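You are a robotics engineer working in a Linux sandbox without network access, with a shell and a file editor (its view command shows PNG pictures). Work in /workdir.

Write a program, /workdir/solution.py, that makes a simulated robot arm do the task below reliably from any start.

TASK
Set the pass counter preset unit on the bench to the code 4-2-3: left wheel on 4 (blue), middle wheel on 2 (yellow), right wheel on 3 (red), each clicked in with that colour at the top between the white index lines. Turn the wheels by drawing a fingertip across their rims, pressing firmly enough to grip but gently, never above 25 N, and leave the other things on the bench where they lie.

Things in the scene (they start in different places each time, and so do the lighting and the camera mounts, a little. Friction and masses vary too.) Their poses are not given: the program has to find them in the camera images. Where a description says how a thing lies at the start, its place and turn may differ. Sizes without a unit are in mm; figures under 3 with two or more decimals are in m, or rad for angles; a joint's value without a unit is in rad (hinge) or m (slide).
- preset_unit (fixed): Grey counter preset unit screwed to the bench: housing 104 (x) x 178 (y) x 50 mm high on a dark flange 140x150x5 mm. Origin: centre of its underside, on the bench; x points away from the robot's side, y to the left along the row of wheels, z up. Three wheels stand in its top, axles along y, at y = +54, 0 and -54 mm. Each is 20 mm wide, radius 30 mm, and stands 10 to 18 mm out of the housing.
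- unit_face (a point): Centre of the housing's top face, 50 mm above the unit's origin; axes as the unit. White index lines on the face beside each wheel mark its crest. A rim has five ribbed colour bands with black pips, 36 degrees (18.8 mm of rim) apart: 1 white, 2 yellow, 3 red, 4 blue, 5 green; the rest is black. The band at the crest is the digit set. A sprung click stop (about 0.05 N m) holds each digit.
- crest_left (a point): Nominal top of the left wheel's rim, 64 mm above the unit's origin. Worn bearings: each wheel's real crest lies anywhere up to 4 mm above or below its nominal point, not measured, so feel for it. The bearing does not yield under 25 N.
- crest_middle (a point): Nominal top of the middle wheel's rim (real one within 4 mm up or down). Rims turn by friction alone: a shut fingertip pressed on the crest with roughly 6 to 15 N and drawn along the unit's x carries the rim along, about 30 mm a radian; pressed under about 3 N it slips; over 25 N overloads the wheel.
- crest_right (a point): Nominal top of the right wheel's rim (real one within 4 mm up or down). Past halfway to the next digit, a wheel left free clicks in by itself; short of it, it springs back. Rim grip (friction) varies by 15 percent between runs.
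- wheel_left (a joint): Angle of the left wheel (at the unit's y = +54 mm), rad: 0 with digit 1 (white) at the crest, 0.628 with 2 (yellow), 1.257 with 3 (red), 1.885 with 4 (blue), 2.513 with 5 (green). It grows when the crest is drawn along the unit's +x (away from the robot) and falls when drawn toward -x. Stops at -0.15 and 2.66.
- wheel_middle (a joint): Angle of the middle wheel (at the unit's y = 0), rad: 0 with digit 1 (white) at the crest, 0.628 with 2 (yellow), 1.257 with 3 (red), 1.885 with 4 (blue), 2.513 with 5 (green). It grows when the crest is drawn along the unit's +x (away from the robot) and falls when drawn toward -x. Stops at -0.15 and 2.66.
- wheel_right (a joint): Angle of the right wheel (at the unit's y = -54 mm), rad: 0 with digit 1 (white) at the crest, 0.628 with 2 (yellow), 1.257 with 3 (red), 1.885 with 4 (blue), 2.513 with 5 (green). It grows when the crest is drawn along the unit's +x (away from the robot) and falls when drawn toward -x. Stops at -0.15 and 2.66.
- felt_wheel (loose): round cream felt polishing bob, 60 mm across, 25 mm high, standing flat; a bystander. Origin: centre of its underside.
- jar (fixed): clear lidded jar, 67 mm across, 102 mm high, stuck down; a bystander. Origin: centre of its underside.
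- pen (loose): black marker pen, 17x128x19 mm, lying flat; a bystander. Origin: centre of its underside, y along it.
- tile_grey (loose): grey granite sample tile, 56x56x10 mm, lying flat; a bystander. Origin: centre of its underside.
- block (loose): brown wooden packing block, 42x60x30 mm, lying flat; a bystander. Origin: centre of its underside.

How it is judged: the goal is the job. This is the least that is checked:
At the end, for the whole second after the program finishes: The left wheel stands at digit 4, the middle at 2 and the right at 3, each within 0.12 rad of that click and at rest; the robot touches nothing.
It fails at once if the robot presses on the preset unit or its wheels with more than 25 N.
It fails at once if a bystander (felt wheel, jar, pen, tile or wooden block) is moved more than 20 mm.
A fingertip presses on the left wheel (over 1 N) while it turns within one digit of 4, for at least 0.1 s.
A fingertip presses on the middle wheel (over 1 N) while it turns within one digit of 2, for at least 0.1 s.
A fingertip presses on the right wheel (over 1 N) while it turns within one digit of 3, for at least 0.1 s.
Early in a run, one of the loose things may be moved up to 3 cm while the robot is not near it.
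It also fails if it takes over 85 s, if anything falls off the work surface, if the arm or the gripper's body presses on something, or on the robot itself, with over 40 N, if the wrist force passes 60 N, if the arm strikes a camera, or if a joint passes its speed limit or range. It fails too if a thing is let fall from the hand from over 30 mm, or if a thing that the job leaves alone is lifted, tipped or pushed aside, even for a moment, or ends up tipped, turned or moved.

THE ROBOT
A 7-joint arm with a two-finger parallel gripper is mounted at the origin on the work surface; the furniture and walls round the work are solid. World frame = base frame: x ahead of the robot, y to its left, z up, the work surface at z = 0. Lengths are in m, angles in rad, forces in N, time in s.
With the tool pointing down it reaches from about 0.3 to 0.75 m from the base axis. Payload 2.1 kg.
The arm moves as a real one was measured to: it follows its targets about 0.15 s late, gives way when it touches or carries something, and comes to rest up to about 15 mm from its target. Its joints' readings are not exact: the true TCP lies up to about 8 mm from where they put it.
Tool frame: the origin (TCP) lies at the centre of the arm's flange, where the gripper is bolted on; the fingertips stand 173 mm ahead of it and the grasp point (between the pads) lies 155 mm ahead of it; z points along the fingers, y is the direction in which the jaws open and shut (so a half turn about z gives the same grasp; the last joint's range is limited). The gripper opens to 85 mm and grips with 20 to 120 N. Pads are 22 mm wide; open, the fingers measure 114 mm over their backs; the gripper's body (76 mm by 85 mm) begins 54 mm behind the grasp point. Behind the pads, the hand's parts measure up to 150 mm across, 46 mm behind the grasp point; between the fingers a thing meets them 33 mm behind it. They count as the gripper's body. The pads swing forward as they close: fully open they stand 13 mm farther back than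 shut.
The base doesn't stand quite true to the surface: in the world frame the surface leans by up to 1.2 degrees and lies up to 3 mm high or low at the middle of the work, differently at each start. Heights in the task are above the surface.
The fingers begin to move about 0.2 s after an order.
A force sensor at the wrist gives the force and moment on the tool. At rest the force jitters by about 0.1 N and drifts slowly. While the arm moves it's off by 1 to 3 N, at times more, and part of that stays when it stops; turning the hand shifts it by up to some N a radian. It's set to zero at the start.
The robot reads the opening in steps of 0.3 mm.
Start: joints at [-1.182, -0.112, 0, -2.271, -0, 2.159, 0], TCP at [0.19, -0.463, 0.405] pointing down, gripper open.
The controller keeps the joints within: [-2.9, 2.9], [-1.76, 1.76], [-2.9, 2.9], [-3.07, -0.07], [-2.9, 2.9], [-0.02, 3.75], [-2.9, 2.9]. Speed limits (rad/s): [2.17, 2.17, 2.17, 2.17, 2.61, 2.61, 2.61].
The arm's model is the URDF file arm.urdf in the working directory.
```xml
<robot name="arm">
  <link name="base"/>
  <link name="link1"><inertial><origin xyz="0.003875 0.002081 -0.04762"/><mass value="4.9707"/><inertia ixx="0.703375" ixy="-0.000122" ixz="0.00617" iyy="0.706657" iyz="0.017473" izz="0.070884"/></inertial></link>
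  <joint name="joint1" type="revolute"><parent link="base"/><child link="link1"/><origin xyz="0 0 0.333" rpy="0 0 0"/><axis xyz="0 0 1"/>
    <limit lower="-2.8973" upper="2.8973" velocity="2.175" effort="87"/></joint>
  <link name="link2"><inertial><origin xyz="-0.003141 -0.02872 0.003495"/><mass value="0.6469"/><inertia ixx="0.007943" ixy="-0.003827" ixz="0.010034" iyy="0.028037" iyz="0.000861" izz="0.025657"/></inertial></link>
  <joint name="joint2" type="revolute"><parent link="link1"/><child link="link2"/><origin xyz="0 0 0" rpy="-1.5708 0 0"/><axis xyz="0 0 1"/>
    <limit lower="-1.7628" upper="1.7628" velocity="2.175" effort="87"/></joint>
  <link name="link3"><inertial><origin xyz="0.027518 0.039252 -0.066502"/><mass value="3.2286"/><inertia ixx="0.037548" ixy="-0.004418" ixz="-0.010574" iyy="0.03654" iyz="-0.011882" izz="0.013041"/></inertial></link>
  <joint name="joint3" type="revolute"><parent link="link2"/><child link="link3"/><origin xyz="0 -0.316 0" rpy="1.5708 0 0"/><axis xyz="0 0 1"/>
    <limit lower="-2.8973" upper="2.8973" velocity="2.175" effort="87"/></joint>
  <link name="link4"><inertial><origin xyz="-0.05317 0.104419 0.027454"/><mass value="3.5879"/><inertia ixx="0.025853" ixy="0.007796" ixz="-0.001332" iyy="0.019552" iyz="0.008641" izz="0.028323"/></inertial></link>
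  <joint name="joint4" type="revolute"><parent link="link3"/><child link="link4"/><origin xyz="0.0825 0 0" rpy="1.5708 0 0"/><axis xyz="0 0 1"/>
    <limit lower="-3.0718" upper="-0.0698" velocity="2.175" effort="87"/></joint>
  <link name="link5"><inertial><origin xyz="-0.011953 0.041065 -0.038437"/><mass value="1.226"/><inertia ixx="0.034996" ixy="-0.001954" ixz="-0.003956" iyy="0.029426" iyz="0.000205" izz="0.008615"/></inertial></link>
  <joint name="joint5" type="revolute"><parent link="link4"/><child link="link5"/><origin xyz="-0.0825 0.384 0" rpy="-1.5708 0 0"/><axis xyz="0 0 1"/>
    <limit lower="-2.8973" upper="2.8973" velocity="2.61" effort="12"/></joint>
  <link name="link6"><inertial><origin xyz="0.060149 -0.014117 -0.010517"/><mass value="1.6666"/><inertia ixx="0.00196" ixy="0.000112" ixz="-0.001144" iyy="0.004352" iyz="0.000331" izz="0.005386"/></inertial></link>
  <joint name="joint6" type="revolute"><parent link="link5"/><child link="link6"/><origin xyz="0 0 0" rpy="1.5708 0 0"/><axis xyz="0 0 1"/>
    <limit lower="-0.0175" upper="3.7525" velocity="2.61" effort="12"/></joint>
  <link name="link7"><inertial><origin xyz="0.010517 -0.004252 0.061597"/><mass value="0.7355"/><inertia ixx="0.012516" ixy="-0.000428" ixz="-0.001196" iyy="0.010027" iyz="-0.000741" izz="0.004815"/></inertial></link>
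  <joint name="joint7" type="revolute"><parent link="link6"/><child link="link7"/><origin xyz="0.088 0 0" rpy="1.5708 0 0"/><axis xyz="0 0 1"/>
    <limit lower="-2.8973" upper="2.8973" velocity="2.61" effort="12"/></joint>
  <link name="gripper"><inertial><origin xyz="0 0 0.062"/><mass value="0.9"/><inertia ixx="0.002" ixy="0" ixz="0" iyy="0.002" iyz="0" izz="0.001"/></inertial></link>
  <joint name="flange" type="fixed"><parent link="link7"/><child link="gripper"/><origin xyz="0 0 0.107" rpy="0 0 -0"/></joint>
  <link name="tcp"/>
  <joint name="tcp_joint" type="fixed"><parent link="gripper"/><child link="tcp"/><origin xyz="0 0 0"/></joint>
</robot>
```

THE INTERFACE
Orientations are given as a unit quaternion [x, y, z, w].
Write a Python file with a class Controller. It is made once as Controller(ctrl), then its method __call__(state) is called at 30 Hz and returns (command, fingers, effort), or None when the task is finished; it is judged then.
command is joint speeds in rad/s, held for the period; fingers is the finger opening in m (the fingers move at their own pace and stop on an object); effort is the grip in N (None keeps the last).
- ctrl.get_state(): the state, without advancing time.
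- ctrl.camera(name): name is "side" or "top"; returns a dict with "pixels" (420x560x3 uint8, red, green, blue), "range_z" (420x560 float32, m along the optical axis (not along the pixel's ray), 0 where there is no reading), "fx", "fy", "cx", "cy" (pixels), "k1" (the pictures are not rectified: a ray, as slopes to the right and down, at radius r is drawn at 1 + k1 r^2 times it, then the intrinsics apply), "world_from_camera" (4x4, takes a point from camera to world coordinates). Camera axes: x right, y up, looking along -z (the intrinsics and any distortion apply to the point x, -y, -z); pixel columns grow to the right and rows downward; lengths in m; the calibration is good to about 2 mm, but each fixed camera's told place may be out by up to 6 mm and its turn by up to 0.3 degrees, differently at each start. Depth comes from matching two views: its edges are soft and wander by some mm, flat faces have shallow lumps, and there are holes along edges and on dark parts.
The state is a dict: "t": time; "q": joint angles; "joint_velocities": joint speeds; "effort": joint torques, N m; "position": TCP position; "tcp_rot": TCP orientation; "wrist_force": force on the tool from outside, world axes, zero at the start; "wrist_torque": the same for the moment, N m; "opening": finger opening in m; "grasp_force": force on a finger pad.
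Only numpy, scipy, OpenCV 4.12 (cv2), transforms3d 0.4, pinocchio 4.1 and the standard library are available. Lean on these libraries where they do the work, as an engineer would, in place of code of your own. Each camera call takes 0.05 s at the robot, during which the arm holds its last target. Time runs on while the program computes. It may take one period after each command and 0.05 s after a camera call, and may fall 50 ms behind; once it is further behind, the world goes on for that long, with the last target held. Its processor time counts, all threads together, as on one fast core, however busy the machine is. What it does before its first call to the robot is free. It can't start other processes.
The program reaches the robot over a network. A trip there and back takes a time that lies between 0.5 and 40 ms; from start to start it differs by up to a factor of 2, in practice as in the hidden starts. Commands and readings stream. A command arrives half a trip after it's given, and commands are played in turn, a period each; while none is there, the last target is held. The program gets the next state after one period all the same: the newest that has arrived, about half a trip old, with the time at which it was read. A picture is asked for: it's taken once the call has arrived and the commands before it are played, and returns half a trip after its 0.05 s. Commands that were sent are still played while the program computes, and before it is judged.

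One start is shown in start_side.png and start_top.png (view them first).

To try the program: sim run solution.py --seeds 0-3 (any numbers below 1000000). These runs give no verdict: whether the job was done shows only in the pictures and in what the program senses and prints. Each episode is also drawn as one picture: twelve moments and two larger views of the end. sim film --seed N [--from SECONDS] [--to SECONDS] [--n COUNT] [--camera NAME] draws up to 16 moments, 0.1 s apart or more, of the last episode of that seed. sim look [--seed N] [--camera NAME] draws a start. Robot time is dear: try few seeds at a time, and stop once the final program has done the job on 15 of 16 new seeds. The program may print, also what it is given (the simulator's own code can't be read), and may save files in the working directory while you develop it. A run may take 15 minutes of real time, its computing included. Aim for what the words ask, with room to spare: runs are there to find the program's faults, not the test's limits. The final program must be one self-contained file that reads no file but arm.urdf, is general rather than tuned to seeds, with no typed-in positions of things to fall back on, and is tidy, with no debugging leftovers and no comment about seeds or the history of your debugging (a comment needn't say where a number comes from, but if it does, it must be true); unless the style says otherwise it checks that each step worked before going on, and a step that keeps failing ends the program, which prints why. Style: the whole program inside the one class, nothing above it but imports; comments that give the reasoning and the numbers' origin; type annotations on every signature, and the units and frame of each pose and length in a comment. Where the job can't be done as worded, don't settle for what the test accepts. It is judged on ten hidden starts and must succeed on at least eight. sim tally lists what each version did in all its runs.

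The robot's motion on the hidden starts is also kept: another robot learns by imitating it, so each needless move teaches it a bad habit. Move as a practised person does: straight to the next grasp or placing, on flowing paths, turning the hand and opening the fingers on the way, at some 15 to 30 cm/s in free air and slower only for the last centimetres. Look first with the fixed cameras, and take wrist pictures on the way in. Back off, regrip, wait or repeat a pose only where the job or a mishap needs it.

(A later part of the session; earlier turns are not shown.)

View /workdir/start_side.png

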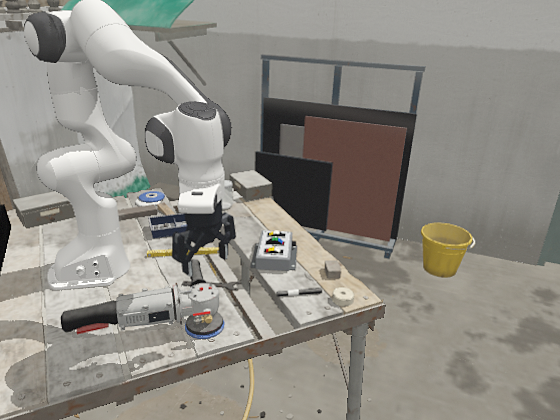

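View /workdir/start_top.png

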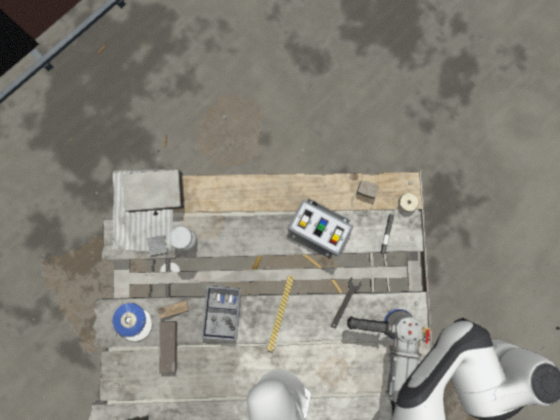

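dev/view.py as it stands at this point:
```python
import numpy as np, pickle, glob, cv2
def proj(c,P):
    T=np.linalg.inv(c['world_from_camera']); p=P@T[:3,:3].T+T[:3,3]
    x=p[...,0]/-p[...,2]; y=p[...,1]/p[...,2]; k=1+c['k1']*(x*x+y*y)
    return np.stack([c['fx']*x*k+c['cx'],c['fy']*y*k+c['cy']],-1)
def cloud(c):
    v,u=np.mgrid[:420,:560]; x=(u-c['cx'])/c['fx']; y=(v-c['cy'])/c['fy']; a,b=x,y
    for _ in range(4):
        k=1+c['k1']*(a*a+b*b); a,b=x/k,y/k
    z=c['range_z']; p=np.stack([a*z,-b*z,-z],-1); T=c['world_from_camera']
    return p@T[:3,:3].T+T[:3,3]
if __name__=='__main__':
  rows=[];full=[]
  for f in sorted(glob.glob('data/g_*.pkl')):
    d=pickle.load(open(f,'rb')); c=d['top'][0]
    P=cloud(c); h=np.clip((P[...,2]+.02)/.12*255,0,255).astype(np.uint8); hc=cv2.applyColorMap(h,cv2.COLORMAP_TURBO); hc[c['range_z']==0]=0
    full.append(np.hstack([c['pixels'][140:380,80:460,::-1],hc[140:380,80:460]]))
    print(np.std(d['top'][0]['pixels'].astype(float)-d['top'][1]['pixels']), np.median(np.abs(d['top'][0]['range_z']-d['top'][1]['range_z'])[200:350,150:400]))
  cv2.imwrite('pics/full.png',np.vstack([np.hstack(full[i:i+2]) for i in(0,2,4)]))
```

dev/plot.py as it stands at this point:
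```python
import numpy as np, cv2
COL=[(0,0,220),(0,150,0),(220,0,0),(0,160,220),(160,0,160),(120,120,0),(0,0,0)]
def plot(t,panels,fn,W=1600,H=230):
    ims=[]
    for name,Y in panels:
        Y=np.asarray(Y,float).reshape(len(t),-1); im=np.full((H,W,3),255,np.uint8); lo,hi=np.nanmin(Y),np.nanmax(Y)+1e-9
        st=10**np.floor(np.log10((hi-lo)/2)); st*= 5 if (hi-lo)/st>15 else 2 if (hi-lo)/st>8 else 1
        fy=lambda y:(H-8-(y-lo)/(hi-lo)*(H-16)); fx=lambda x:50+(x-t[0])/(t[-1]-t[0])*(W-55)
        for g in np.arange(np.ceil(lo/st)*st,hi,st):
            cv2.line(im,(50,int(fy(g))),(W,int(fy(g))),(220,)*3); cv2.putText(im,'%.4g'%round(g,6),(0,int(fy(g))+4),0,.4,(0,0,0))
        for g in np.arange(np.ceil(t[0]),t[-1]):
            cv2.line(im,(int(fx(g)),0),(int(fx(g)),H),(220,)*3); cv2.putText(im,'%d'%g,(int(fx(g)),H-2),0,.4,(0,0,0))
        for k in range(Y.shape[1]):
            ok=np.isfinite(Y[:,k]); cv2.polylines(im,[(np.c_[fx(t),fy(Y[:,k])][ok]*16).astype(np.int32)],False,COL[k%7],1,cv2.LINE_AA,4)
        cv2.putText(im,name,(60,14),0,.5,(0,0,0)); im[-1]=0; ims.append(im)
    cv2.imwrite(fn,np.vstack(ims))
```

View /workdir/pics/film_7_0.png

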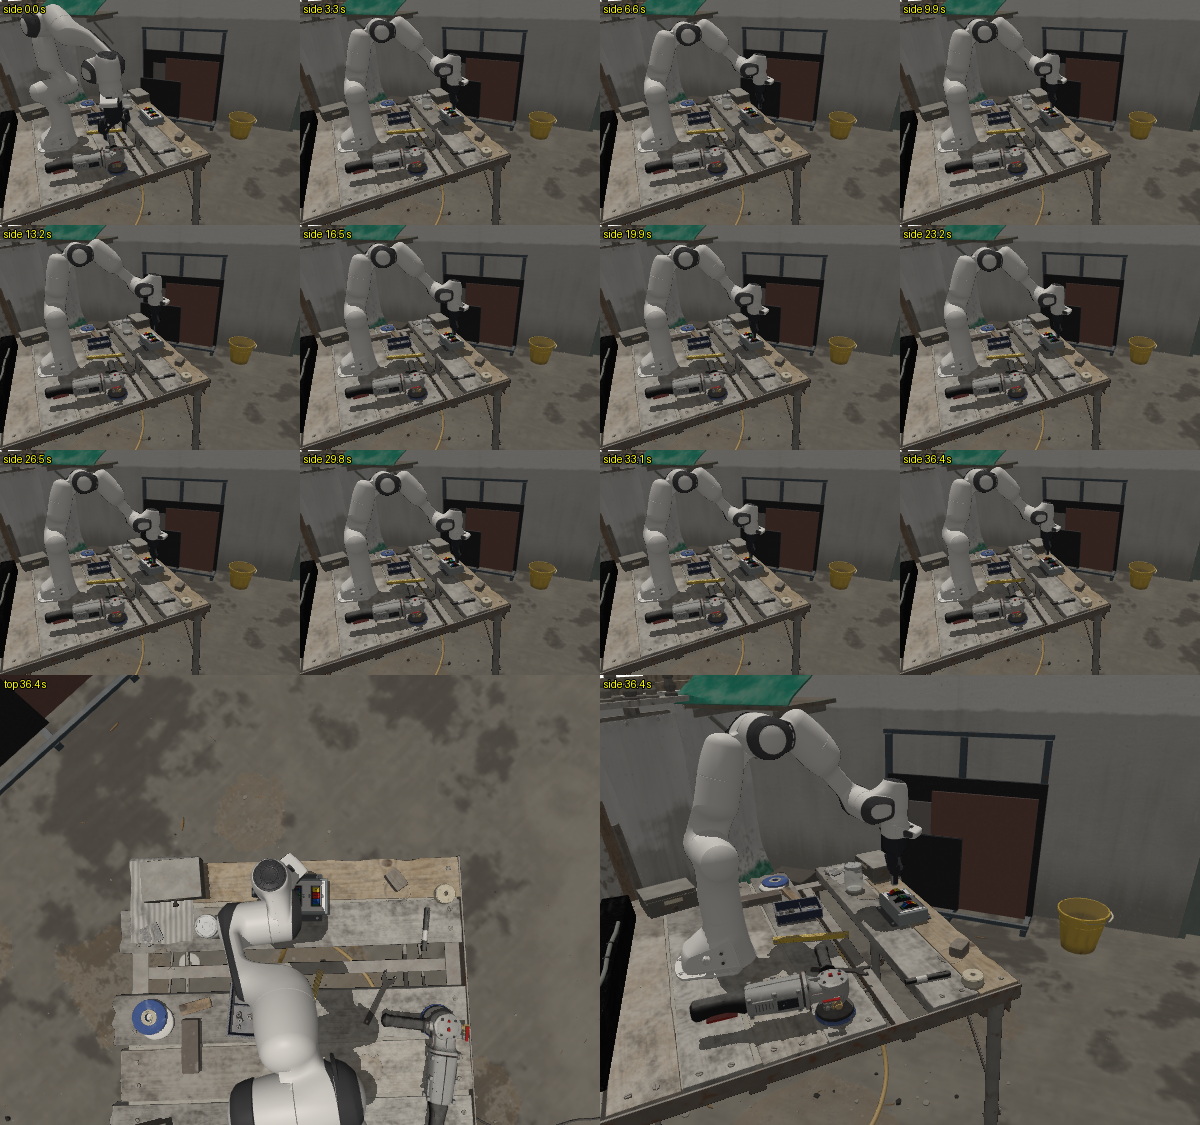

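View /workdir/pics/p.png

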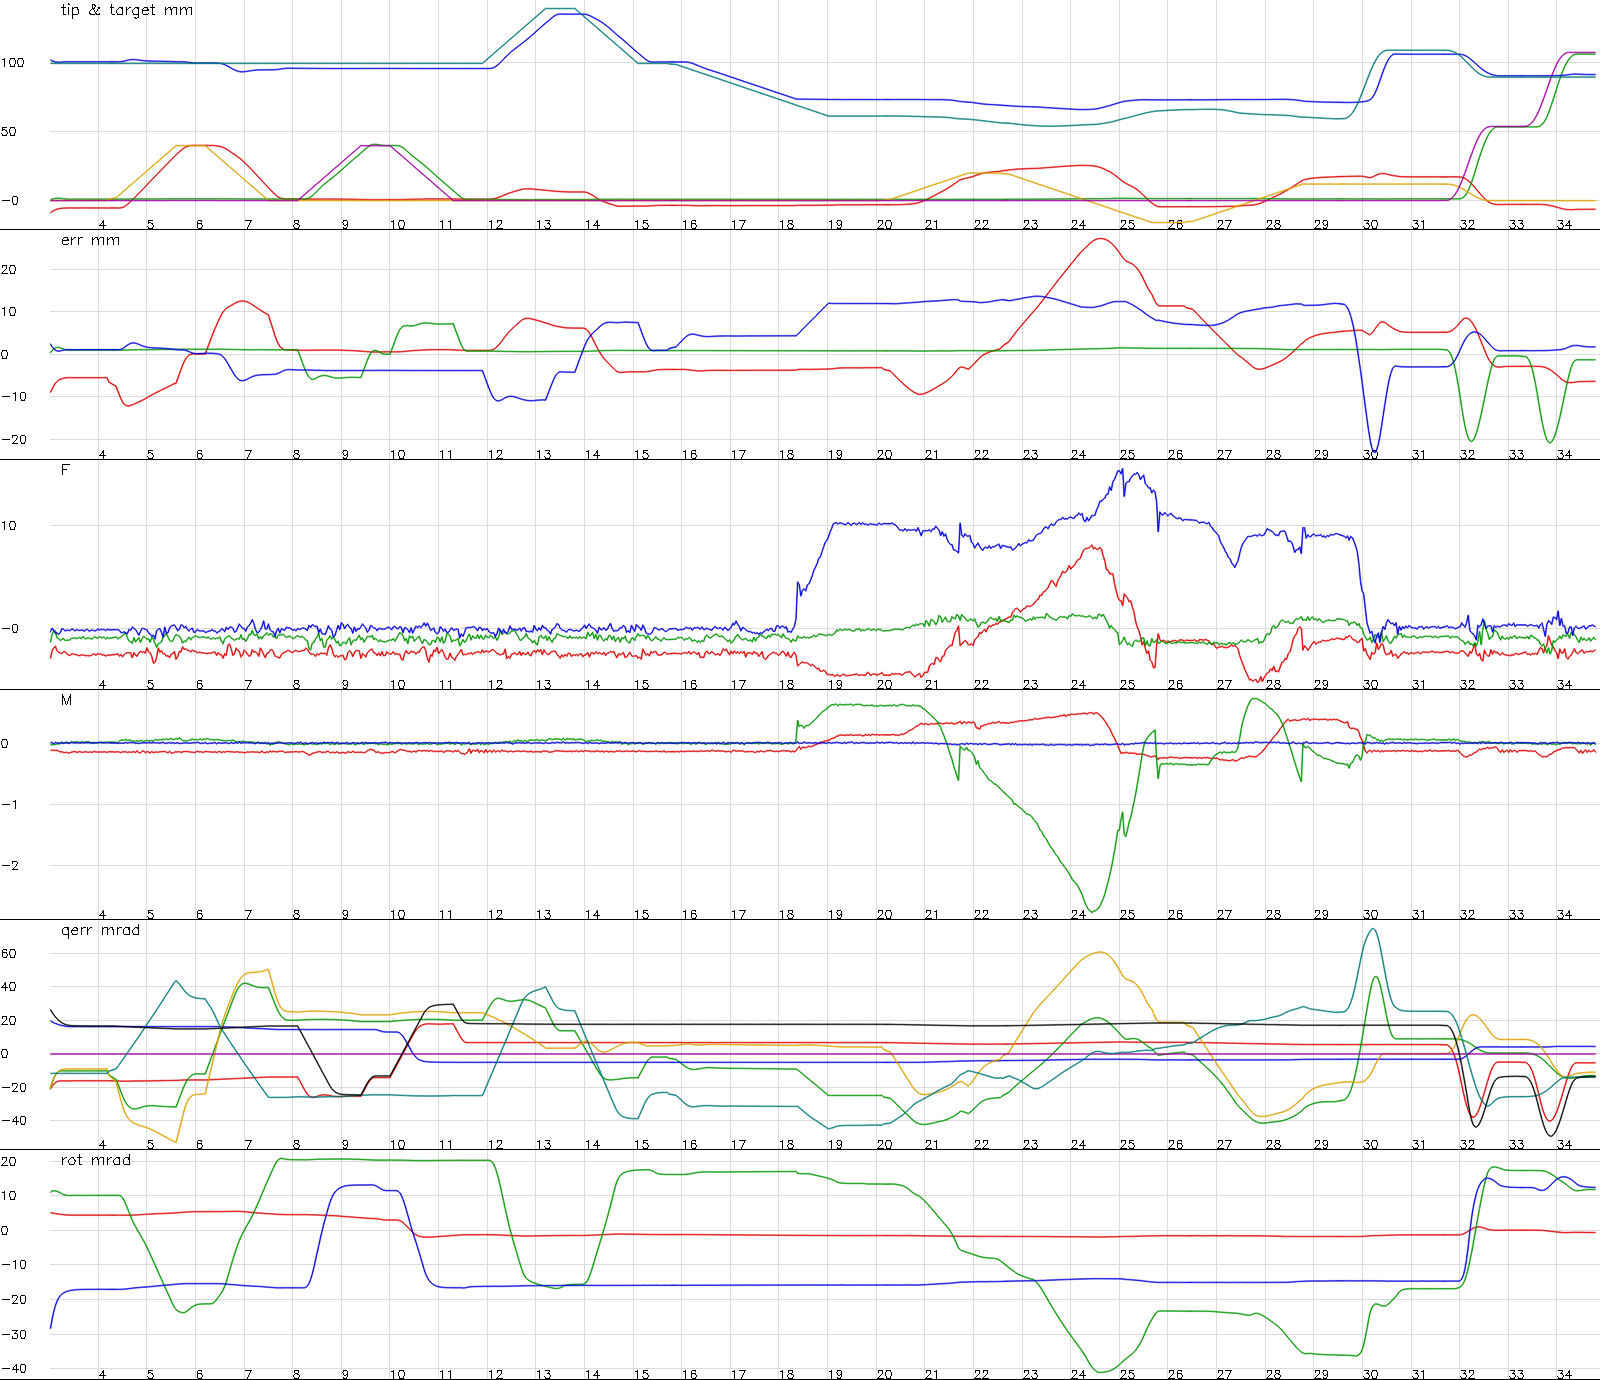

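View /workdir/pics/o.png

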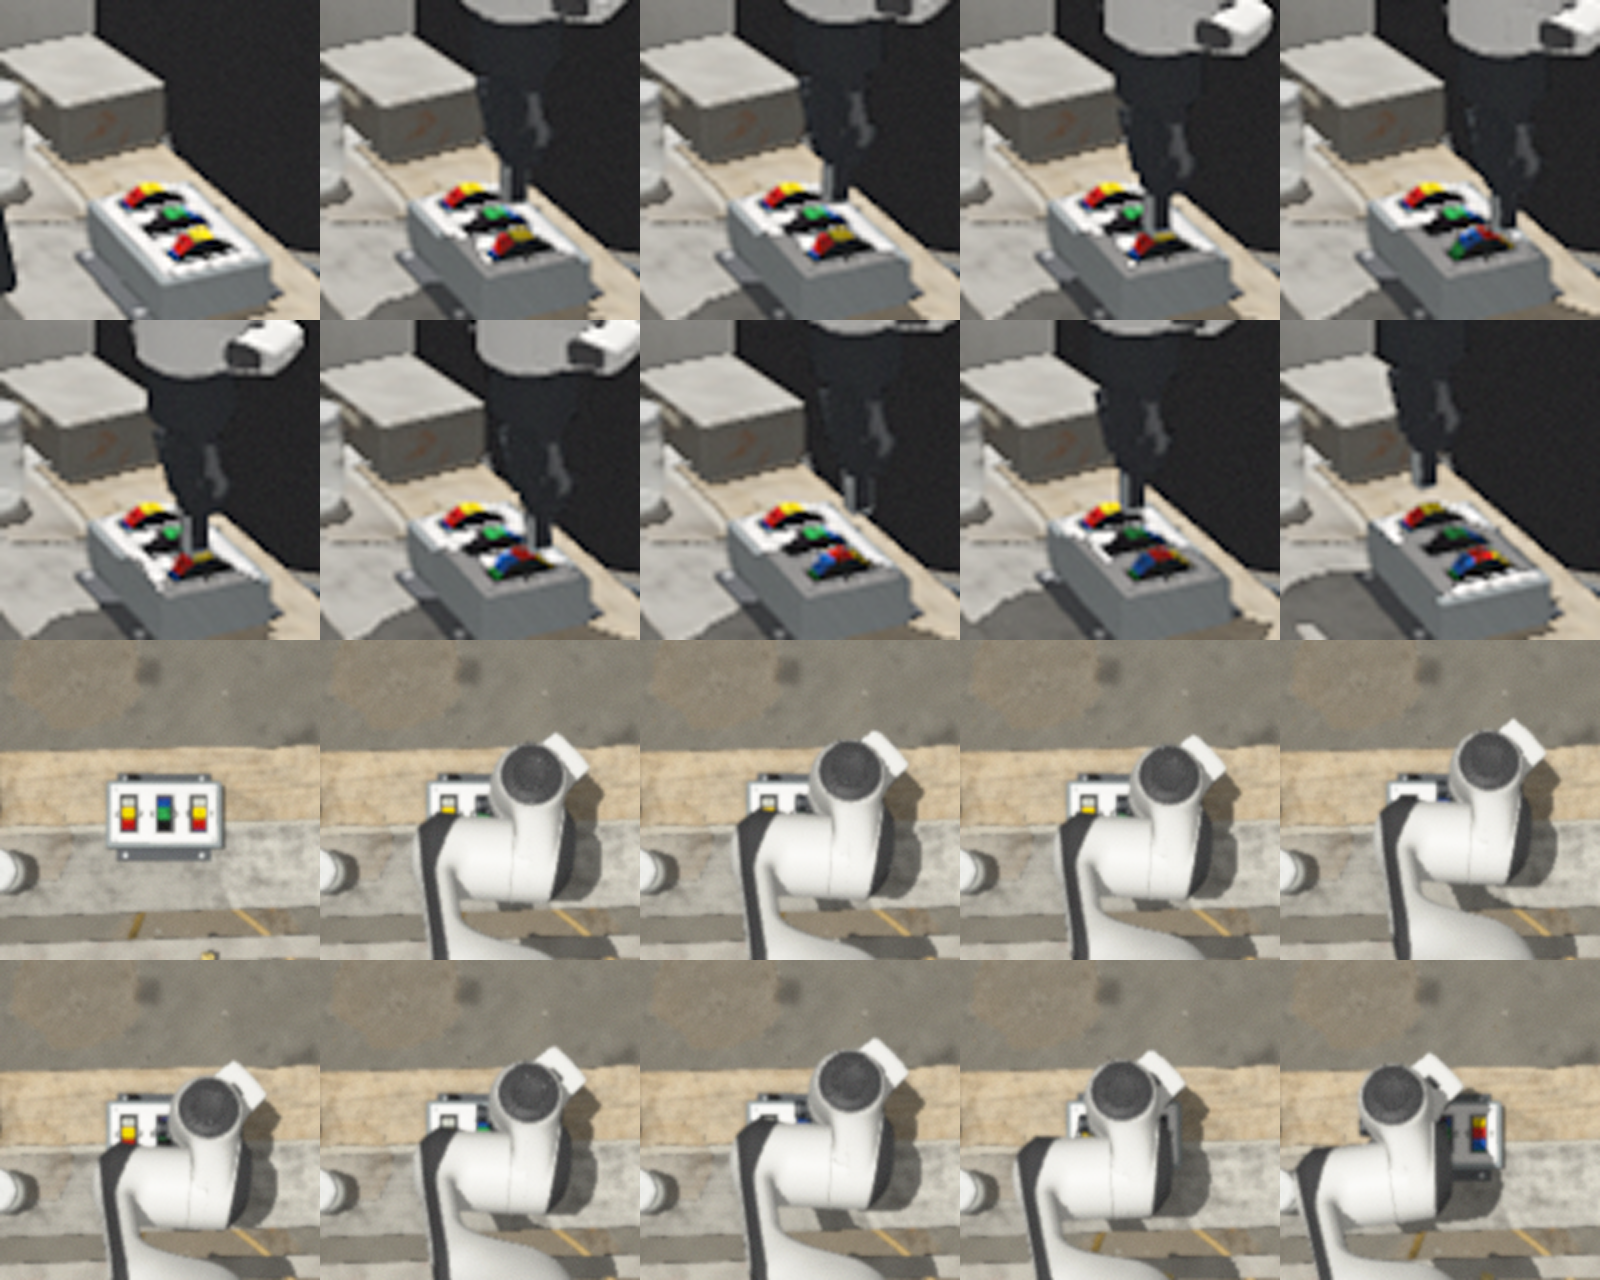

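```bash
cd /workdir; cat > dev/a2.py <<'E'
import sys; sys.path.insert(0,'dev')
from view import *; from plot import plot; import pinocchio as pin
np.set_printoptions(precision=3,suppress=True,linewidth=160)
log,pics,pose=pickle.load(open('data/id_569.pkl','rb'))
A=lambda k:np.array([l[k] for l in log]); t=A('t'); q=A('q'); qt=A('qt'); v=A('joint_velocities'); ef=A('effort')
print(np.unique(np.round(np.diff(t),4),return_counts=True))
m=pin.buildModelFromUrdf('arm.urdf'); d=m.createData(); f=m.getFrameId('tcp')
g=np.array([pin.computeGeneralizedGravity(m,d,x).copy() for x in q]); tau=ef-g
J=np.array([pin.computeFrameJacobian(m,d,x,f,pin.LOCAL_WORLD_ALIGNED).copy() for x in q])
for lag in(1,1.5,2,2.5,3,3.5):
    k=np.arange(len(t)); e=np.array([np.interp(k-lag,k,qt[:,j]) for j in range(7)]).T-q
    X=[]
    for s in(e,-v):
        for j in range(7): X.append(s*np.eye(7)[j])
        for sl in(slice(0,3),slice(3,6)): X.append(np.einsum('nai,naj,nj->ni',J[:,sl],J[:,sl],s))
    for j in range(7): X.append(0*e+np.eye(7)[j])
    X=np.stack(X,-1); ok=t>.6
    w,*_=np.linalg.lstsq(X[ok].reshape(-1,X.shape[-1]),tau[ok].ravel(),rcond=None); r=tau-X@w
    print(lag,r[ok].std(0),'\n',w[:9],'\n',w[9:18],w[18:])
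    if lag==2: pr=X@w
plot(t,[('j%d'%j,np.c_[tau[:,j],pr[:,j],v[:,j]*10]) for j in(0,1,2,3,5,6)],'pics/p.png')
E
python dev/a2.py
```

View /workdir/pics/p.png

```text
(array([0.033, 0.033, 0.142, 0.142, 0.15 ]), array([670, 334,   1,   3,   5]))
1 [0.379 0.44  0.291 0.306 0.034 0.091 0.055] 
 [  32.151   29.222   50.572   25.496 -756.505   22.151    7.087  697.823   18.361] 
 [ 7.797  7.819 27.747  7.476 -3.223  3.309  1.396 74.925  3.815] [-0.505 -0.119 -0.458  0.222  0.004  0.085  0.036]
1.5 [0.285 0.339 0.224 0.237 0.027 0.073 0.041] 
 [  35.475   29.158   50.636   25.55  -513.047   22.889    7.774  714.26    17.519] 
 [ 7.614  7.5   21.145  7.228 -2.899  3.099  1.375 67.202  3.306] [-0.482 -0.144 -0.43   0.25   0.001  0.088  0.039]
2 [0.189 0.238 0.157 0.17  0.02  0.055 0.028] 
 [  37.829   29.059   50.626   25.548 -272.267   23.571    8.418  728.197   16.722] 
 [ 7.167  7.179 14.148  6.924 -2.635  2.846  1.329 58.702  2.834] [-0.461 -0.165 -0.403  0.275 -0.     0.09   0.042]
2.5 [0.116 0.148 0.105 0.11  0.015 0.038 0.019] 
 [ 38.889  29.115  50.535  25.575 -96.947  24.125   9.013 738.009  16.058] 
 [ 6.504  6.862  8.687  6.575 -2.431  2.546  1.266 48.923  2.428] [-0.446 -0.179 -0.383  0.293 -0.002  0.091  0.045]
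3 [0.074 0.075 0.071 0.061 0.012 0.023 0.015] 
 [ 39.186  29.131  50.38   25.546  66.766  24.609   9.539 745.522  15.459] 
 [ 5.712  6.535  3.037  6.178 -2.271  2.21   1.178 38.635  2.054] [-0.434 -0.189 -0.365  0.307 -0.004  0.092  0.047]
3.5 [0.093 0.08  0.073 0.059 0.011 0.02  0.015] 
 [ 38.942  29.23   50.137  25.529 170.336  24.971   9.99  750.073  14.989] 
 [ 4.897  6.189 -0.754  5.753 -2.133  1.847  1.07  27.498  1.732] [-0.425 -0.196 -0.352  0.317 -0.006  0.093  0.049]
```

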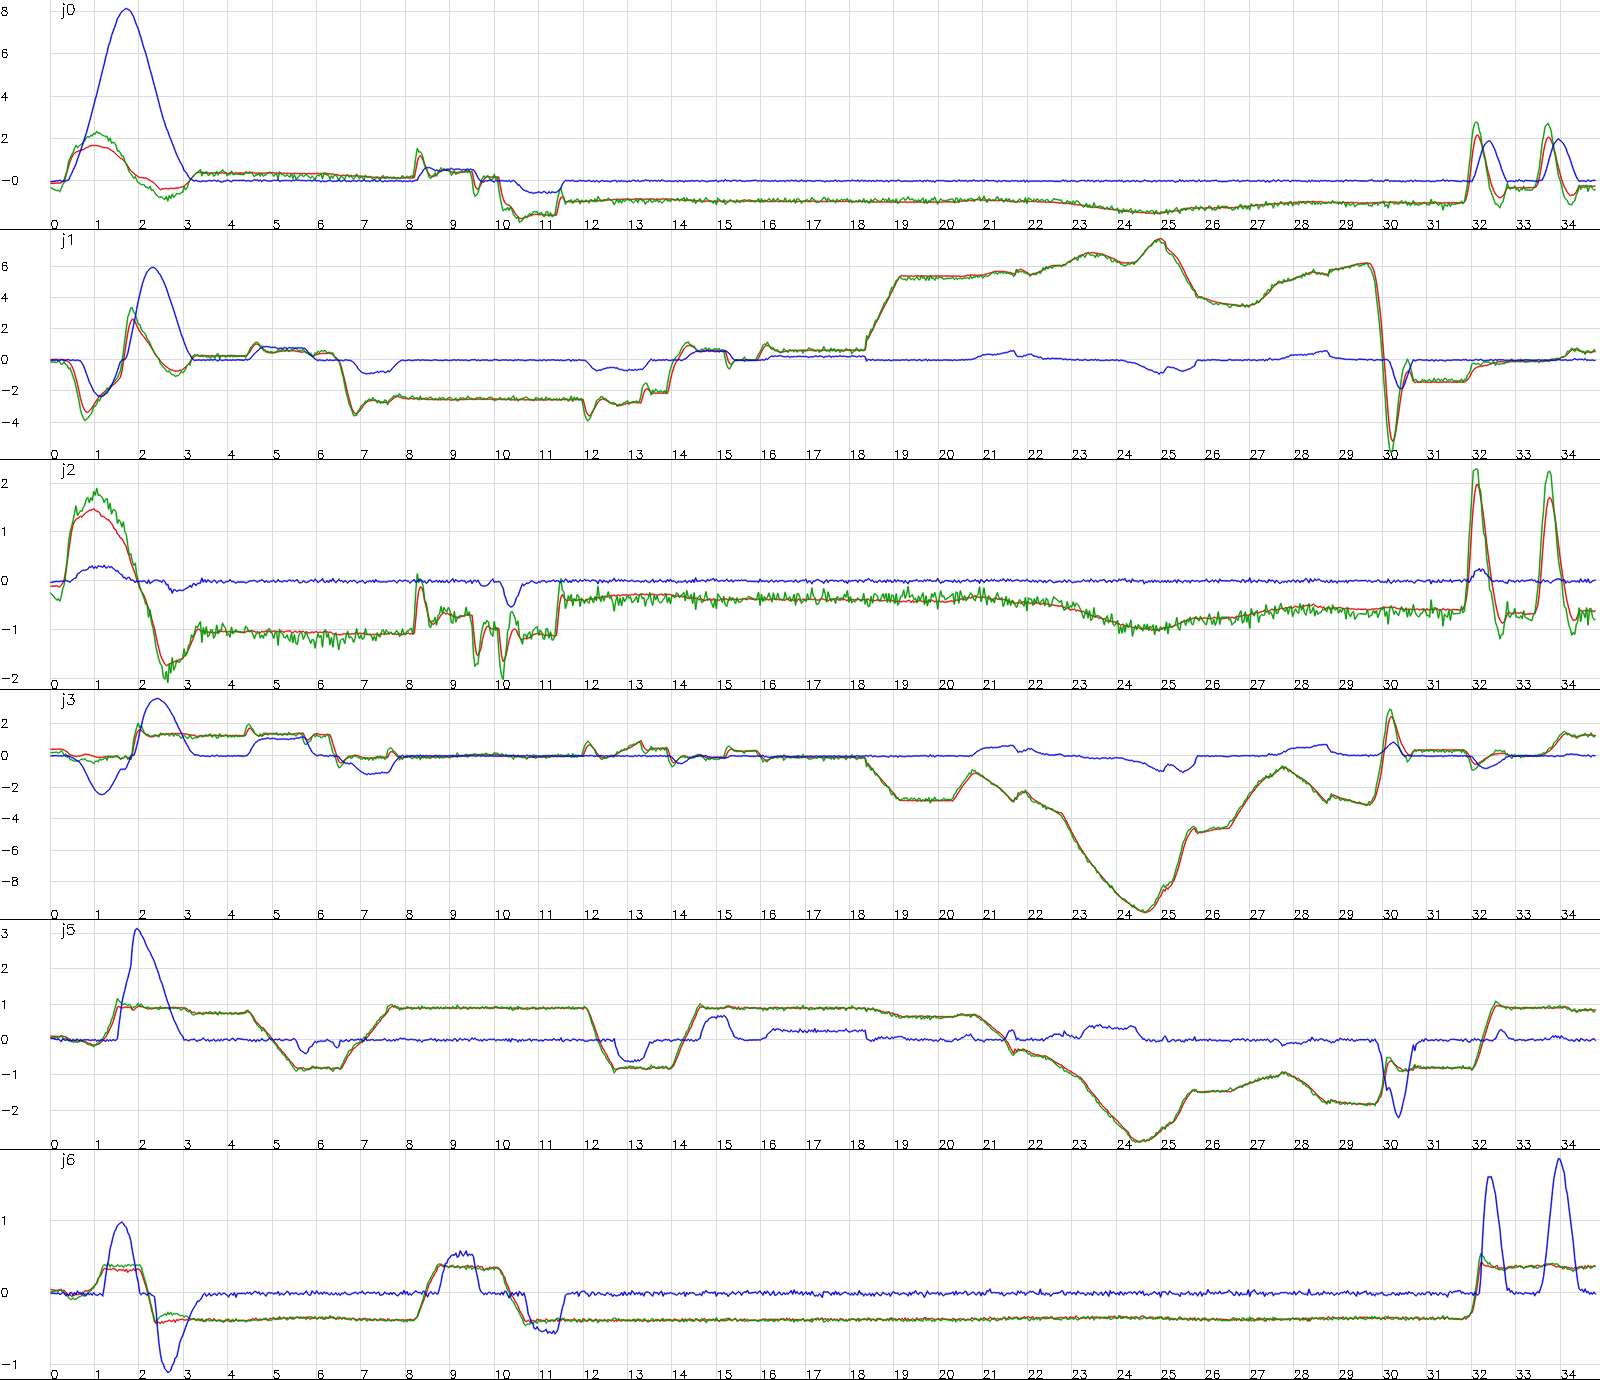

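```bash
cd /workdir; cat > dev/a3.py <<'E'
import sys; sys.path.insert(0,'dev')
from view import *; from plot import plot; import pinocchio as pin
np.set_printoptions(precision=2,suppress=True,linewidth=160)
log,pics,pose=pickle.load(open('data/id_569.pkl','rb'))
A=lambda k:np.array([l[k] for l in log]); t=A('t'); O=np.array([pose[0],pose[1]-.054,0])
tip=(A('tip')-O)*1e3; F=A('wrist_force'); M=A('wrist_torque'); b=(t>17)&(t<18.2); F=F-F[b].mean(0); M=M-M[b].mean(0); R=A('R')
Mt=M-np.cross(R[:,:,2]*.173,F)
for i in np.where((t>18.1)&(t<30.2))[0][::3]: print('%.2f'%t[i],tip[i],F[i],M[i],'cx,cy %.1f %.1f'%(-Mt[i,1]/F[i,2]*1e3,Mt[i,0]/F[i,2]*1e3),'tilt %.3f'%R[i,0,2])
m=pin.buildModelFromUrdf('arm.urdf'); d=m.createData(); f=m.getFrameId('tcp'); i=600
J=pin.computeFrameJacobian(m,d,log[i]['q'],f,pin.LOCAL_WORLD_ALIGNED).copy(); K=np.diag([40,30,50,25,35,25,10.])+J.T@np.diag([750]*3+[15]*3)@J
Jt=J[:3]-pin.skew(R[i,:,2]*.173)@J[3:]; print(np.linalg.inv(Jt@np.linalg.inv(K)@Jt.T)); Mq=pin.crba(m,d,log[i]['q']);print(np.linalg.inv(Jt@np.linalg.inv(Mq)@Jt.T)); print(Jt)
E
python dev/a3.py
```

```text
18.11 [-3.64  0.91 76.83] [0.03 0.08 0.12] [ 0.01  0.   -0.01] cx,cy -66.2 -34.0 tilt -0.017
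18.21 [-3.64  0.91 75.63] [-0.31 -0.19 -0.22] [0.   0.   0.01] cx,cy -231.5 -151.8 tilt -0.017
18.31 [-3.63  0.89 74.44] [ 0.13 -0.29  0.25] [-0.01  0.   -0.  ] cx,cy -90.5 156.0 tilt -0.017
18.41 [-3.46  0.89 73.92] [-1.05 -0.01  4.3 ] [ 0.08  0.28 -0.01] cx,cy -20.1 18.3 tilt -0.017
18.51 [-3.44  0.9  73.92] [-0.87  0.09  3.87] [0.06 0.25 0.02] cx,cy -23.5 12.7 tilt -0.017
18.61 [-3.46  0.9  73.88] [-1.   -0.04  4.39] [0.08 0.3  0.  ] cx,cy -26.7 20.2 tilt -0.016
18.71 [-3.43  0.9  73.84] [-1.17  0.22  5.69] [ 0.1   0.37 -0.  ] cx,cy -27.2 10.3 tilt -0.016
18.81 [-3.42  0.89 73.78] [-1.4   0.34  6.85] [ 0.13  0.46 -0.  ] cx,cy -29.8 11.1 tilt -0.016
18.91 [-3.39  0.89 73.74] [-1.6   0.26  7.92] [ 0.16  0.53 -0.  ] cx,cy -29.8 14.8 tilt -0.016
19.01 [-3.35  0.89 73.69] [-2.    0.29  8.89] [0.19 0.61 0.01] cx,cy -27.0 15.6 tilt -0.015
19.11 [-3.28  0.89 73.64] [-2.02  0.32 10.18] [0.22 0.63 0.01] cx,cy -25.4 16.3 tilt -0.015
19.21 [-3.15  0.88 73.63] [-2.09  0.65 10.16] [0.25 0.62 0.  ] cx,cy -23.4 14.0 tilt -0.014
19.31 [-3.1   0.89 73.63] [-2.    0.71 10.17] [ 0.27  0.64 -0.  ] cx,cy -26.3 14.4 tilt -0.014
19.41 [-3.09  0.88 73.63] [-2.11  0.76 10.26] [0.27 0.64 0.01] cx,cy -24.2 13.7 tilt -0.014
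19.51 [-3.08  0.88 73.63] [-2.03  0.64 10.18] [0.26 0.63 0.01] cx,cy -24.8 15.2 tilt -0.014
19.61 [-3.09  0.88 73.62] [-2.03  0.78 10.13] [ 0.26  0.64 -0.  ] cx,cy -26.3 13.0 tilt -0.014
19.71 [-3.08  0.89 73.63] [-2.08  0.78 10.28] [0.25 0.63 0.01] cx,cy -23.8 11.8 tilt -0.014
19.81 [-3.05  0.89 73.63] [-1.8   0.79 10.06] [0.26 0.63 0.  ] cx,cy -29.2 12.8 tilt -0.014
19.91 [-3.05  0.89 73.62] [-1.99  0.75 10.11] [ 0.28  0.63 -0.  ] cx,cy -26.1 15.0 tilt -0.014
20.01 [-3.05  0.88 73.63] [-2.08  0.79 10.05] [0.28 0.61 0.01] cx,cy -22.7 14.1 tilt -0.014
20.11 [-3.06  0.88 73.62] [-1.82  0.69 10.12] [0.27 0.62 0.01] cx,cy -28.3 15.1 tilt -0.014
20.32 [-3.05  0.89 73.63] [-1.91  0.73 10.24] [0.27 0.62 0.01] cx,cy -25.8 14.7 tilt -0.014
20.42 [-3.02  0.88 73.63] [-1.96  0.79  9.92] [0.27 0.62 0.01] cx,cy -26.0 13.6 tilt -0.013
20.52 [-2.94  0.88 73.65] [-2.06  0.75  9.58] [0.28 0.64 0.  ] cx,cy -27.4 16.0 tilt -0.013
20.62 [-2.73  0.88 73.64] [-1.78  0.97  9.5 ] [ 0.31  0.62 -0.  ] cx,cy -31.1 14.8 tilt -0.012
20.72 [-2.42  0.87 73.64] [-1.91  1.08  9.57] [ 0.36  0.62 -0.01] cx,cy -27.8 17.9 tilt -0.011
20.82 [-1.94  0.85 73.64] [-2.1   1.28  9.46] [0.41 0.62 0.  ] cx,cy -25.8 20.6 tilt -0.010
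20.92 [-0.92  0.84 73.63] [-2.28  1.34  9.02] [0.46 0.61 0.  ] cx,cy -22.3 25.7 tilt -0.010
21.02 [ 0.62  0.85 73.61] [-1.8   1.65  9.52] [ 0.45  0.54 -0.01] cx,cy -22.5 17.9 tilt -0.008
21.12 [ 2.38  0.87 73.58] [-1.    1.73  9.43] [ 0.45  0.46 -0.  ] cx,cy -29.5 16.5 tilt -0.007
21.22 [ 4.23  0.88 73.56] [-0.39  1.24  9.93] [ 0.46  0.39 -0.  ] cx,cy -31.3 24.5 tilt -0.005
21.32 [ 6.11  0.88 73.56] [-0.77  1.97  9.03] [ 0.46  0.26 -0.01] cx,cy -13.9 13.6 tilt -0.003
21.42 [ 8.04  0.88 73.46] [0.34 1.98 9.19] [ 0.46  0.05 -0.01] cx,cy -11.8 13.4 tilt -0.002
21.52 [10.17  0.88 73.26] [0.82 1.54 8.17] [ 0.46 -0.19 -0.02] cx,cy 5.8 24.0 tilt 0.000
21.62 [12.63  0.9  72.85] [2.05 1.8  7.62] [ 0.45 -0.45 -0.02] cx,cy 12.2 18.5 tilt 0.003
21.72 [15.01  0.94 72.18] [ 0.77  1.68 10.23] [ 0.49 -0.05 -0.02] cx,cy -9.5 20.0 tilt 0.005
21.82 [16.09  0.93 71.91] [1.25 1.91 9.21] [ 0.48 -0.11 -0.03] cx,cy -13.0 16.7 tilt 0.006
21.92 [16.91  0.95 71.67] [0.86 1.76 9.03] [ 0.48 -0.12 -0.01] cx,cy -4.3 19.3 tilt 0.006
22.02 [18.02  0.94 71.25] [1.28 1.8  7.84] [ 0.46 -0.23 -0.02] cx,cy -0.2 20.0 tilt 0.007
22.12 [19.24  0.93 70.72] [2.04 1.11 8.03] [ 0.36 -0.39 -0.01] cx,cy 3.9 21.5 tilt 0.007
22.22 [20.09  0.91 70.31] [2.32 1.39 7.88] [ 0.43 -0.5  -0.01] cx,cy 11.2 24.5 tilt 0.008
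22.32 [20.62  0.9  70.03] [2.68 1.86 8.04] [ 0.46 -0.61 -0.03] cx,cy 16.5 17.1 tilt 0.008
22.42 [20.99  0.9  69.83] [2.78 1.74 7.95] [ 0.46 -0.67 -0.01] cx,cy 22.3 20.9 tilt 0.008
22.52 [21.33  0.91 69.62] [3.03 2.04 8.2 ] [ 0.49 -0.73 -0.03] cx,cy 23.2 16.7 tilt 0.008
22.73 [22.3   0.96 69.08] [3.54 1.46 7.89] [ 0.46 -0.89 -0.02] cx,cy 33.2 26.7 tilt 0.011
22.82 [22.7   0.96 68.83] [4.18 2.17 7.71] [ 0.48 -1.   -0.03] cx,cy 34.2 14.0 tilt 0.012
22.93 [22.97  0.99 68.65] [4.23 1.98 8.27] [ 0.5  -1.05 -0.03] cx,cy 35.7 19.4 tilt 0.013
23.02 [23.12  0.99 68.52] [4.34 1.8  8.27] [ 0.5  -1.11 -0.02] cx,cy 41.0 23.2 tilt 0.013
23.12 [23.28  1.   68.4 ] [4.57 1.7  8.63] [ 0.51 -1.17 -0.03] cx,cy 41.7 25.8 tilt 0.014
23.23 [23.36  1.   68.3 ] [4.76 1.99 8.6 ] [ 0.53 -1.25 -0.03] cx,cy 47.2 21.5 tilt 0.014
23.32 [23.51  1.03 68.14] [5.25 1.91 9.19] [ 0.53 -1.36 -0.02] cx,cy 46.8 22.3 tilt 0.015
23.43 [23.77  1.05 67.92] [5.96 1.95 9.63] [ 0.55 -1.51 -0.02] cx,cy 46.2 22.0 tilt 0.018
23.52 [24.06  1.1  67.68] [6.38 2.19 9.69] [ 0.56 -1.63 -0.04] cx,cy 51.2 19.3 tilt 0.020
23.62 [24.34  1.14 67.45] [ 6.99  1.79 10.03] [ 0.56 -1.75 -0.04] cx,cy 50.3 25.2 tilt 0.022
23.73 [24.62  1.17 67.23] [ 7.02  1.8  10.51] [ 0.57 -1.86 -0.03] cx,cy 57.6 25.1 tilt 0.025
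23.82 [24.87  1.19 67.  ] [ 7.95  1.97 10.79] [ 0.59 -1.99 -0.03] cx,cy 52.5 23.2 tilt 0.027
23.93 [25.12  1.22 66.81] [ 8.12  1.82 10.63] [ 0.6  -2.11 -0.03] cx,cy 61.1 27.1 tilt 0.029
24.02 [25.34  1.25 66.6 ] [ 8.34  2.3  10.71] [ 0.61 -2.24 -0.03] cx,cy 69.6 20.3 tilt 0.031
24.12 [25.55  1.28 66.41] [ 9.02  2.1  10.99] [ 0.62 -2.34 -0.02] cx,cy 64.9 23.4 tilt 0.033
24.23 [25.62  1.31 66.34] [ 9.67  2.08 11.15] [ 0.62 -2.49 -0.04] cx,cy 67.1 23.8 tilt 0.035
24.32 [25.55  1.34 66.38] [10.17  2.   10.8 ] [ 0.61 -2.69 -0.03] cx,cy 80.1 25.2 tilt 0.037
24.43 [25.38  1.37 66.49] [10.48  1.91 10.98] [ 0.63 -2.79 -0.03] cx,cy 82.1 28.1 tilt 0.039
24.52 [24.83  1.38 66.89] [10.08  1.82 11.54] [ 0.63 -2.74 -0.02] cx,cy 79.6 28.0 tilt 0.041
24.62 [23.77  1.41 67.59] [10.06  2.04 12.35] [ 0.57 -2.62 -0.02] cx,cy 64.2 17.6 tilt 0.041
24.73 [22.25  1.45 68.54] [ 8.12  1.66 13.  ] [ 0.46 -2.39 -0.02] cx,cy 68.7 14.1 tilt 0.041
24.82 [20.29  1.49 69.6 ] [ 7.72  1.13 13.39] [ 0.32 -2.06 -0.03] cx,cy 47.5 9.7 tilt 0.040
24.93 [17.87  1.54 70.69] [ 6.1   0.54 14.86] [ 0.15 -1.62 -0.02] cx,cy 31.1 4.5 tilt 0.039
25.02 [15.08  1.59 71.74] [ 5.13 -0.53 15.  ] [-0.03 -1.25 -0.03] cx,cy 17.7 4.1 tilt 0.038
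25.12 [12.5   1.58 72.49] [ 5.57 -0.41 14.06] [-0.02 -1.53 -0.02] cx,cy 34.0 4.2 tilt 0.037
25.23 [10.76  1.56 72.86] [ 5.1  -0.72 14.61] [-0.03 -1.22 -0.02] cx,cy 16.8 7.1 tilt 0.036
25.32 [ 8.74  1.54 73.19] [ 3.13 -0.25 14.95] [-0.04 -0.84  0.  ] cx,cy 14.1 0.7 tilt 0.035
25.43 [ 5.97  1.52 73.42] [ 1.68 -0.31 14.44] [-0.05 -0.36 -0.01] cx,cy -0.5 0.9 tilt 0.032
25.52 [ 2.51  1.5  73.45] [ 0.5  -0.78 14.06] [-0.06  0.04  0.  ] cx,cy -14.1 5.6 tilt 0.029
25.62 [-0.81  1.48 73.4 ] [-0.62 -0.79 13.65] [-0.09  0.15 -0.  ] cx,cy -7.4 3.7 tilt 0.026
25.73 [-3.37  1.47 73.38] [-1.34 -0.43 13.24] [-0.08  0.22  0.01] cx,cy -3.2 -0.2 tilt 0.024
25.82 [-4.51  1.46 73.37] [ 1.38 -0.5  11.31] [-0.1  -0.38 -0.01] cx,cy 8.4 -1.3 tilt 0.023
25.93 [-4.5   1.46 73.38] [ 1.27 -0.53 11.23] [-0.11 -0.34 -0.02] cx,cy 6.8 -0.9 tilt 0.023
26.02 [-4.5   1.47 73.38] [ 1.11 -0.4  11.1 ] [-0.1  -0.34 -0.  ] cx,cy 9.3 -2.2 tilt 0.023
26.12 [-4.5   1.47 73.39] [ 1.29 -0.47 10.85] [-0.1  -0.34 -0.01] cx,cy 7.3 -1.9 tilt 0.023
26.23 [-4.49  1.47 73.4 ] [ 1.33 -0.41 10.75] [-0.12 -0.34 -0.  ] cx,cy 6.7 -4.1 tilt 0.023
26.32 [-4.49  1.47 73.4 ] [ 1.19 -0.5  10.59] [-0.1  -0.34  0.  ] cx,cy 8.7 -1.2 tilt 0.023
26.53 [-4.49  1.47 73.41] [ 1.35 -0.53 10.51] [-0.11 -0.35 -0.  ] cx,cy 7.1 -1.1 tilt 0.023
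26.63 [-4.49  1.46 73.41] [ 1.33 -0.44 10.25] [-0.11 -0.35 -0.01] cx,cy 7.3 -2.7 tilt 0.023
26.73 [-4.49  1.47 73.41] [ 1.31 -0.5  10.32] [-0.1  -0.34 -0.01] cx,cy 7.4 -1.5 tilt 0.023
26.83 [-4.47  1.47 73.43] [ 1.23 -0.48 10.3 ] [-0.11 -0.34 -0.01] cx,cy 8.7 -2.6 tilt 0.023
26.93 [-4.42  1.47 73.46] [ 0.98 -0.44  9.52] [-0.11 -0.22 -0.  ] cx,cy 1.2 -3.5 tilt 0.023
27.03 [-4.37  1.47 73.5 ] [ 0.66 -0.67  9.04] [-0.13 -0.15 -0.02] cx,cy 0.5 -0.9 tilt 0.023
27.13 [-4.3   1.47 73.55] [ 0.62 -0.65  7.91] [-0.15 -0.14 -0.  ] cx,cy 0.1 -4.0 tilt 0.024
27.23 [-4.25  1.47 73.59] [ 0.63 -0.51  6.92] [-0.16 -0.15 -0.  ] cx,cy 1.4 -9.6 tilt 0.024
27.33 [-4.2   1.46 73.63] [ 0.72 -0.51  6.2 ] [-0.14 -0.14 -0.  ] cx,cy -1.1 -8.2 tilt 0.024
27.43 [-4.07  1.45 73.63] [ 0.45 -0.59  6.59] [-0.14 -0.06  0.  ] cx,cy -7.2 -6.3 tilt 0.024
27.53 [-3.7   1.45 73.6 ] [-1.01 -0.39  8.27] [-0.11  0.37  0.  ] cx,cy -27.7 -5.4 tilt 0.024
27.63 [-3.47  1.44 73.6 ] [-2.14 -0.21  8.95] [-0.09  0.62  0.  ] cx,cy -31.8 -5.9 tilt 0.024
27.73 [-3.24  1.44 73.61] [-2.63 -0.36  9.01] [-0.09  0.74 -0.01] cx,cy -35.6 -2.4 tilt 0.024
27.83 [-2.58  1.42 73.62] [-2.78 -0.08  8.99] [-0.07  0.73  0.01] cx,cy -31.8 -6.3 tilt 0.024
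27.93 [-1.32  1.38 73.65] [-2.69 -0.46  9.05] [-0.    0.68  0.  ] cx,cy -28.4 8.8 tilt 0.024
28.03 [ 0.25  1.35 73.66] [-1.86  0.39  9.72] [0.1  0.62 0.01] cx,cy -35.5 3.6 tilt 0.025
28.13 [ 1.94  1.31 73.7 ] [-1.64  1.01  9.42] [0.2  0.56 0.01] cx,cy -33.9 2.9 tilt 0.026
28.23 [ 3.66  1.28 73.75] [-1.67  1.01  9.08] [0.29 0.49 0.01] cx,cy -26.3 13.2 tilt 0.027
28.33 [ 5.44  1.23 73.78] [-0.86  1.68  9.44] [ 0.4   0.34 -0.  ] cx,cy -24.9 12.0 tilt 0.029
28.43 [ 7.4   1.19 73.74] [-0.53  1.49  8.97] [ 0.51  0.12 -0.  ] cx,cy -8.1 28.6 tilt 0.030
28.53 [ 9.57  1.19 73.58] [0.69 1.39 8.4 ] [ 0.51 -0.13 -0.  ] cx,cy -4.3 32.1 tilt 0.032
28.63 [11.86  1.2  73.25] [1.91 1.81 7.68] [ 0.51 -0.4  -0.01] cx,cy 3.0 25.9 tilt 0.034
28.73 [14.15  1.2  72.74] [2.45 2.02 7.31] [ 0.52 -0.63 -0.01] cx,cy 22.0 24.1 tilt 0.035
28.83 [15.52  1.2  72.33] [0.6  1.66 8.78] [ 0.52 -0.07  0.02] cx,cy -9.6 27.0 tilt 0.035
28.93 [16.11  1.21 72.14] [0.79 1.9  8.94] [ 0.52 -0.1  -0.01] cx,cy -10.8 21.6 tilt 0.035
29.03 [16.56  1.2  71.98] [0.93 1.84 9.  ] [ 0.53 -0.17  0.  ] cx,cy -4.9 23.4 tilt 0.036
29.13 [16.85  1.2  71.85] [1.12 1.65 9.11] [ 0.53 -0.21 -0.  ] cx,cy -4.9 26.7 tilt 0.036
29.23 [17.05  1.21 71.78] [1.23 1.59 8.83] [ 0.53 -0.25 -0.  ] cx,cy -2.1 28.9 tilt 0.036
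29.33 [17.19  1.21 71.71] [1.36 1.65 9.14] [ 0.52 -0.27 -0.  ] cx,cy -1.8 26.4 tilt 0.036
29.43 [17.31  1.21 71.65] [1.42 1.64 9.21] [ 0.52 -0.31 -0.  ] cx,cy 1.2 26.2 tilt 0.036
29.65 [17.56  1.21 71.53] [1.62 1.62 8.83] [ 0.47 -0.35 -0.01] cx,cy 1.9 21.9 tilt 0.036
29.75 [17.65  1.2  71.53] [1.67 1.43 8.96] [ 0.38 -0.33 -0.01] cx,cy -2.0 14.8 tilt 0.036
29.85 [17.74  1.2  71.59] [1.3  1.44 8.01] [ 0.36 -0.2  -0.01] cx,cy -9.5 14.2 tilt 0.036
29.95 [17.78  1.21 71.84] [1.37 0.94 4.68] [ 0.23 -0.28  0.01] cx,cy 2.8 14.6 tilt 0.035
30.05 [17.3   1.22 72.33] [0.48 0.07 2.02] [ 0.    0.02 -0.02] cx,cy -57.4 -3.6 tilt 0.031
30.15 [16.79  1.23 73.54] [-0.56  0.05 -0.36] [0.01 0.14 0.  ] cx,cy 107.5 -16.3 tilt 0.024
[[ 560.41    1.6  -184.83]
 [   1.6   618.55    4.06]
 [-184.83    4.06  956.6 ]]
[[ 0.91 -0.11 -1.21]
 [-0.11  1.06  0.36]
 [-1.21  0.36  7.22]]
[[ 0.01 -0.26  0.01  0.53  0.    0.28 -0.  ]
 [ 0.57  0.01  0.62 -0.01  0.11 -0.01  0.  ]
 [-0.   -0.57 -0.    0.39 -0.    0.08 -0.  ]]
```

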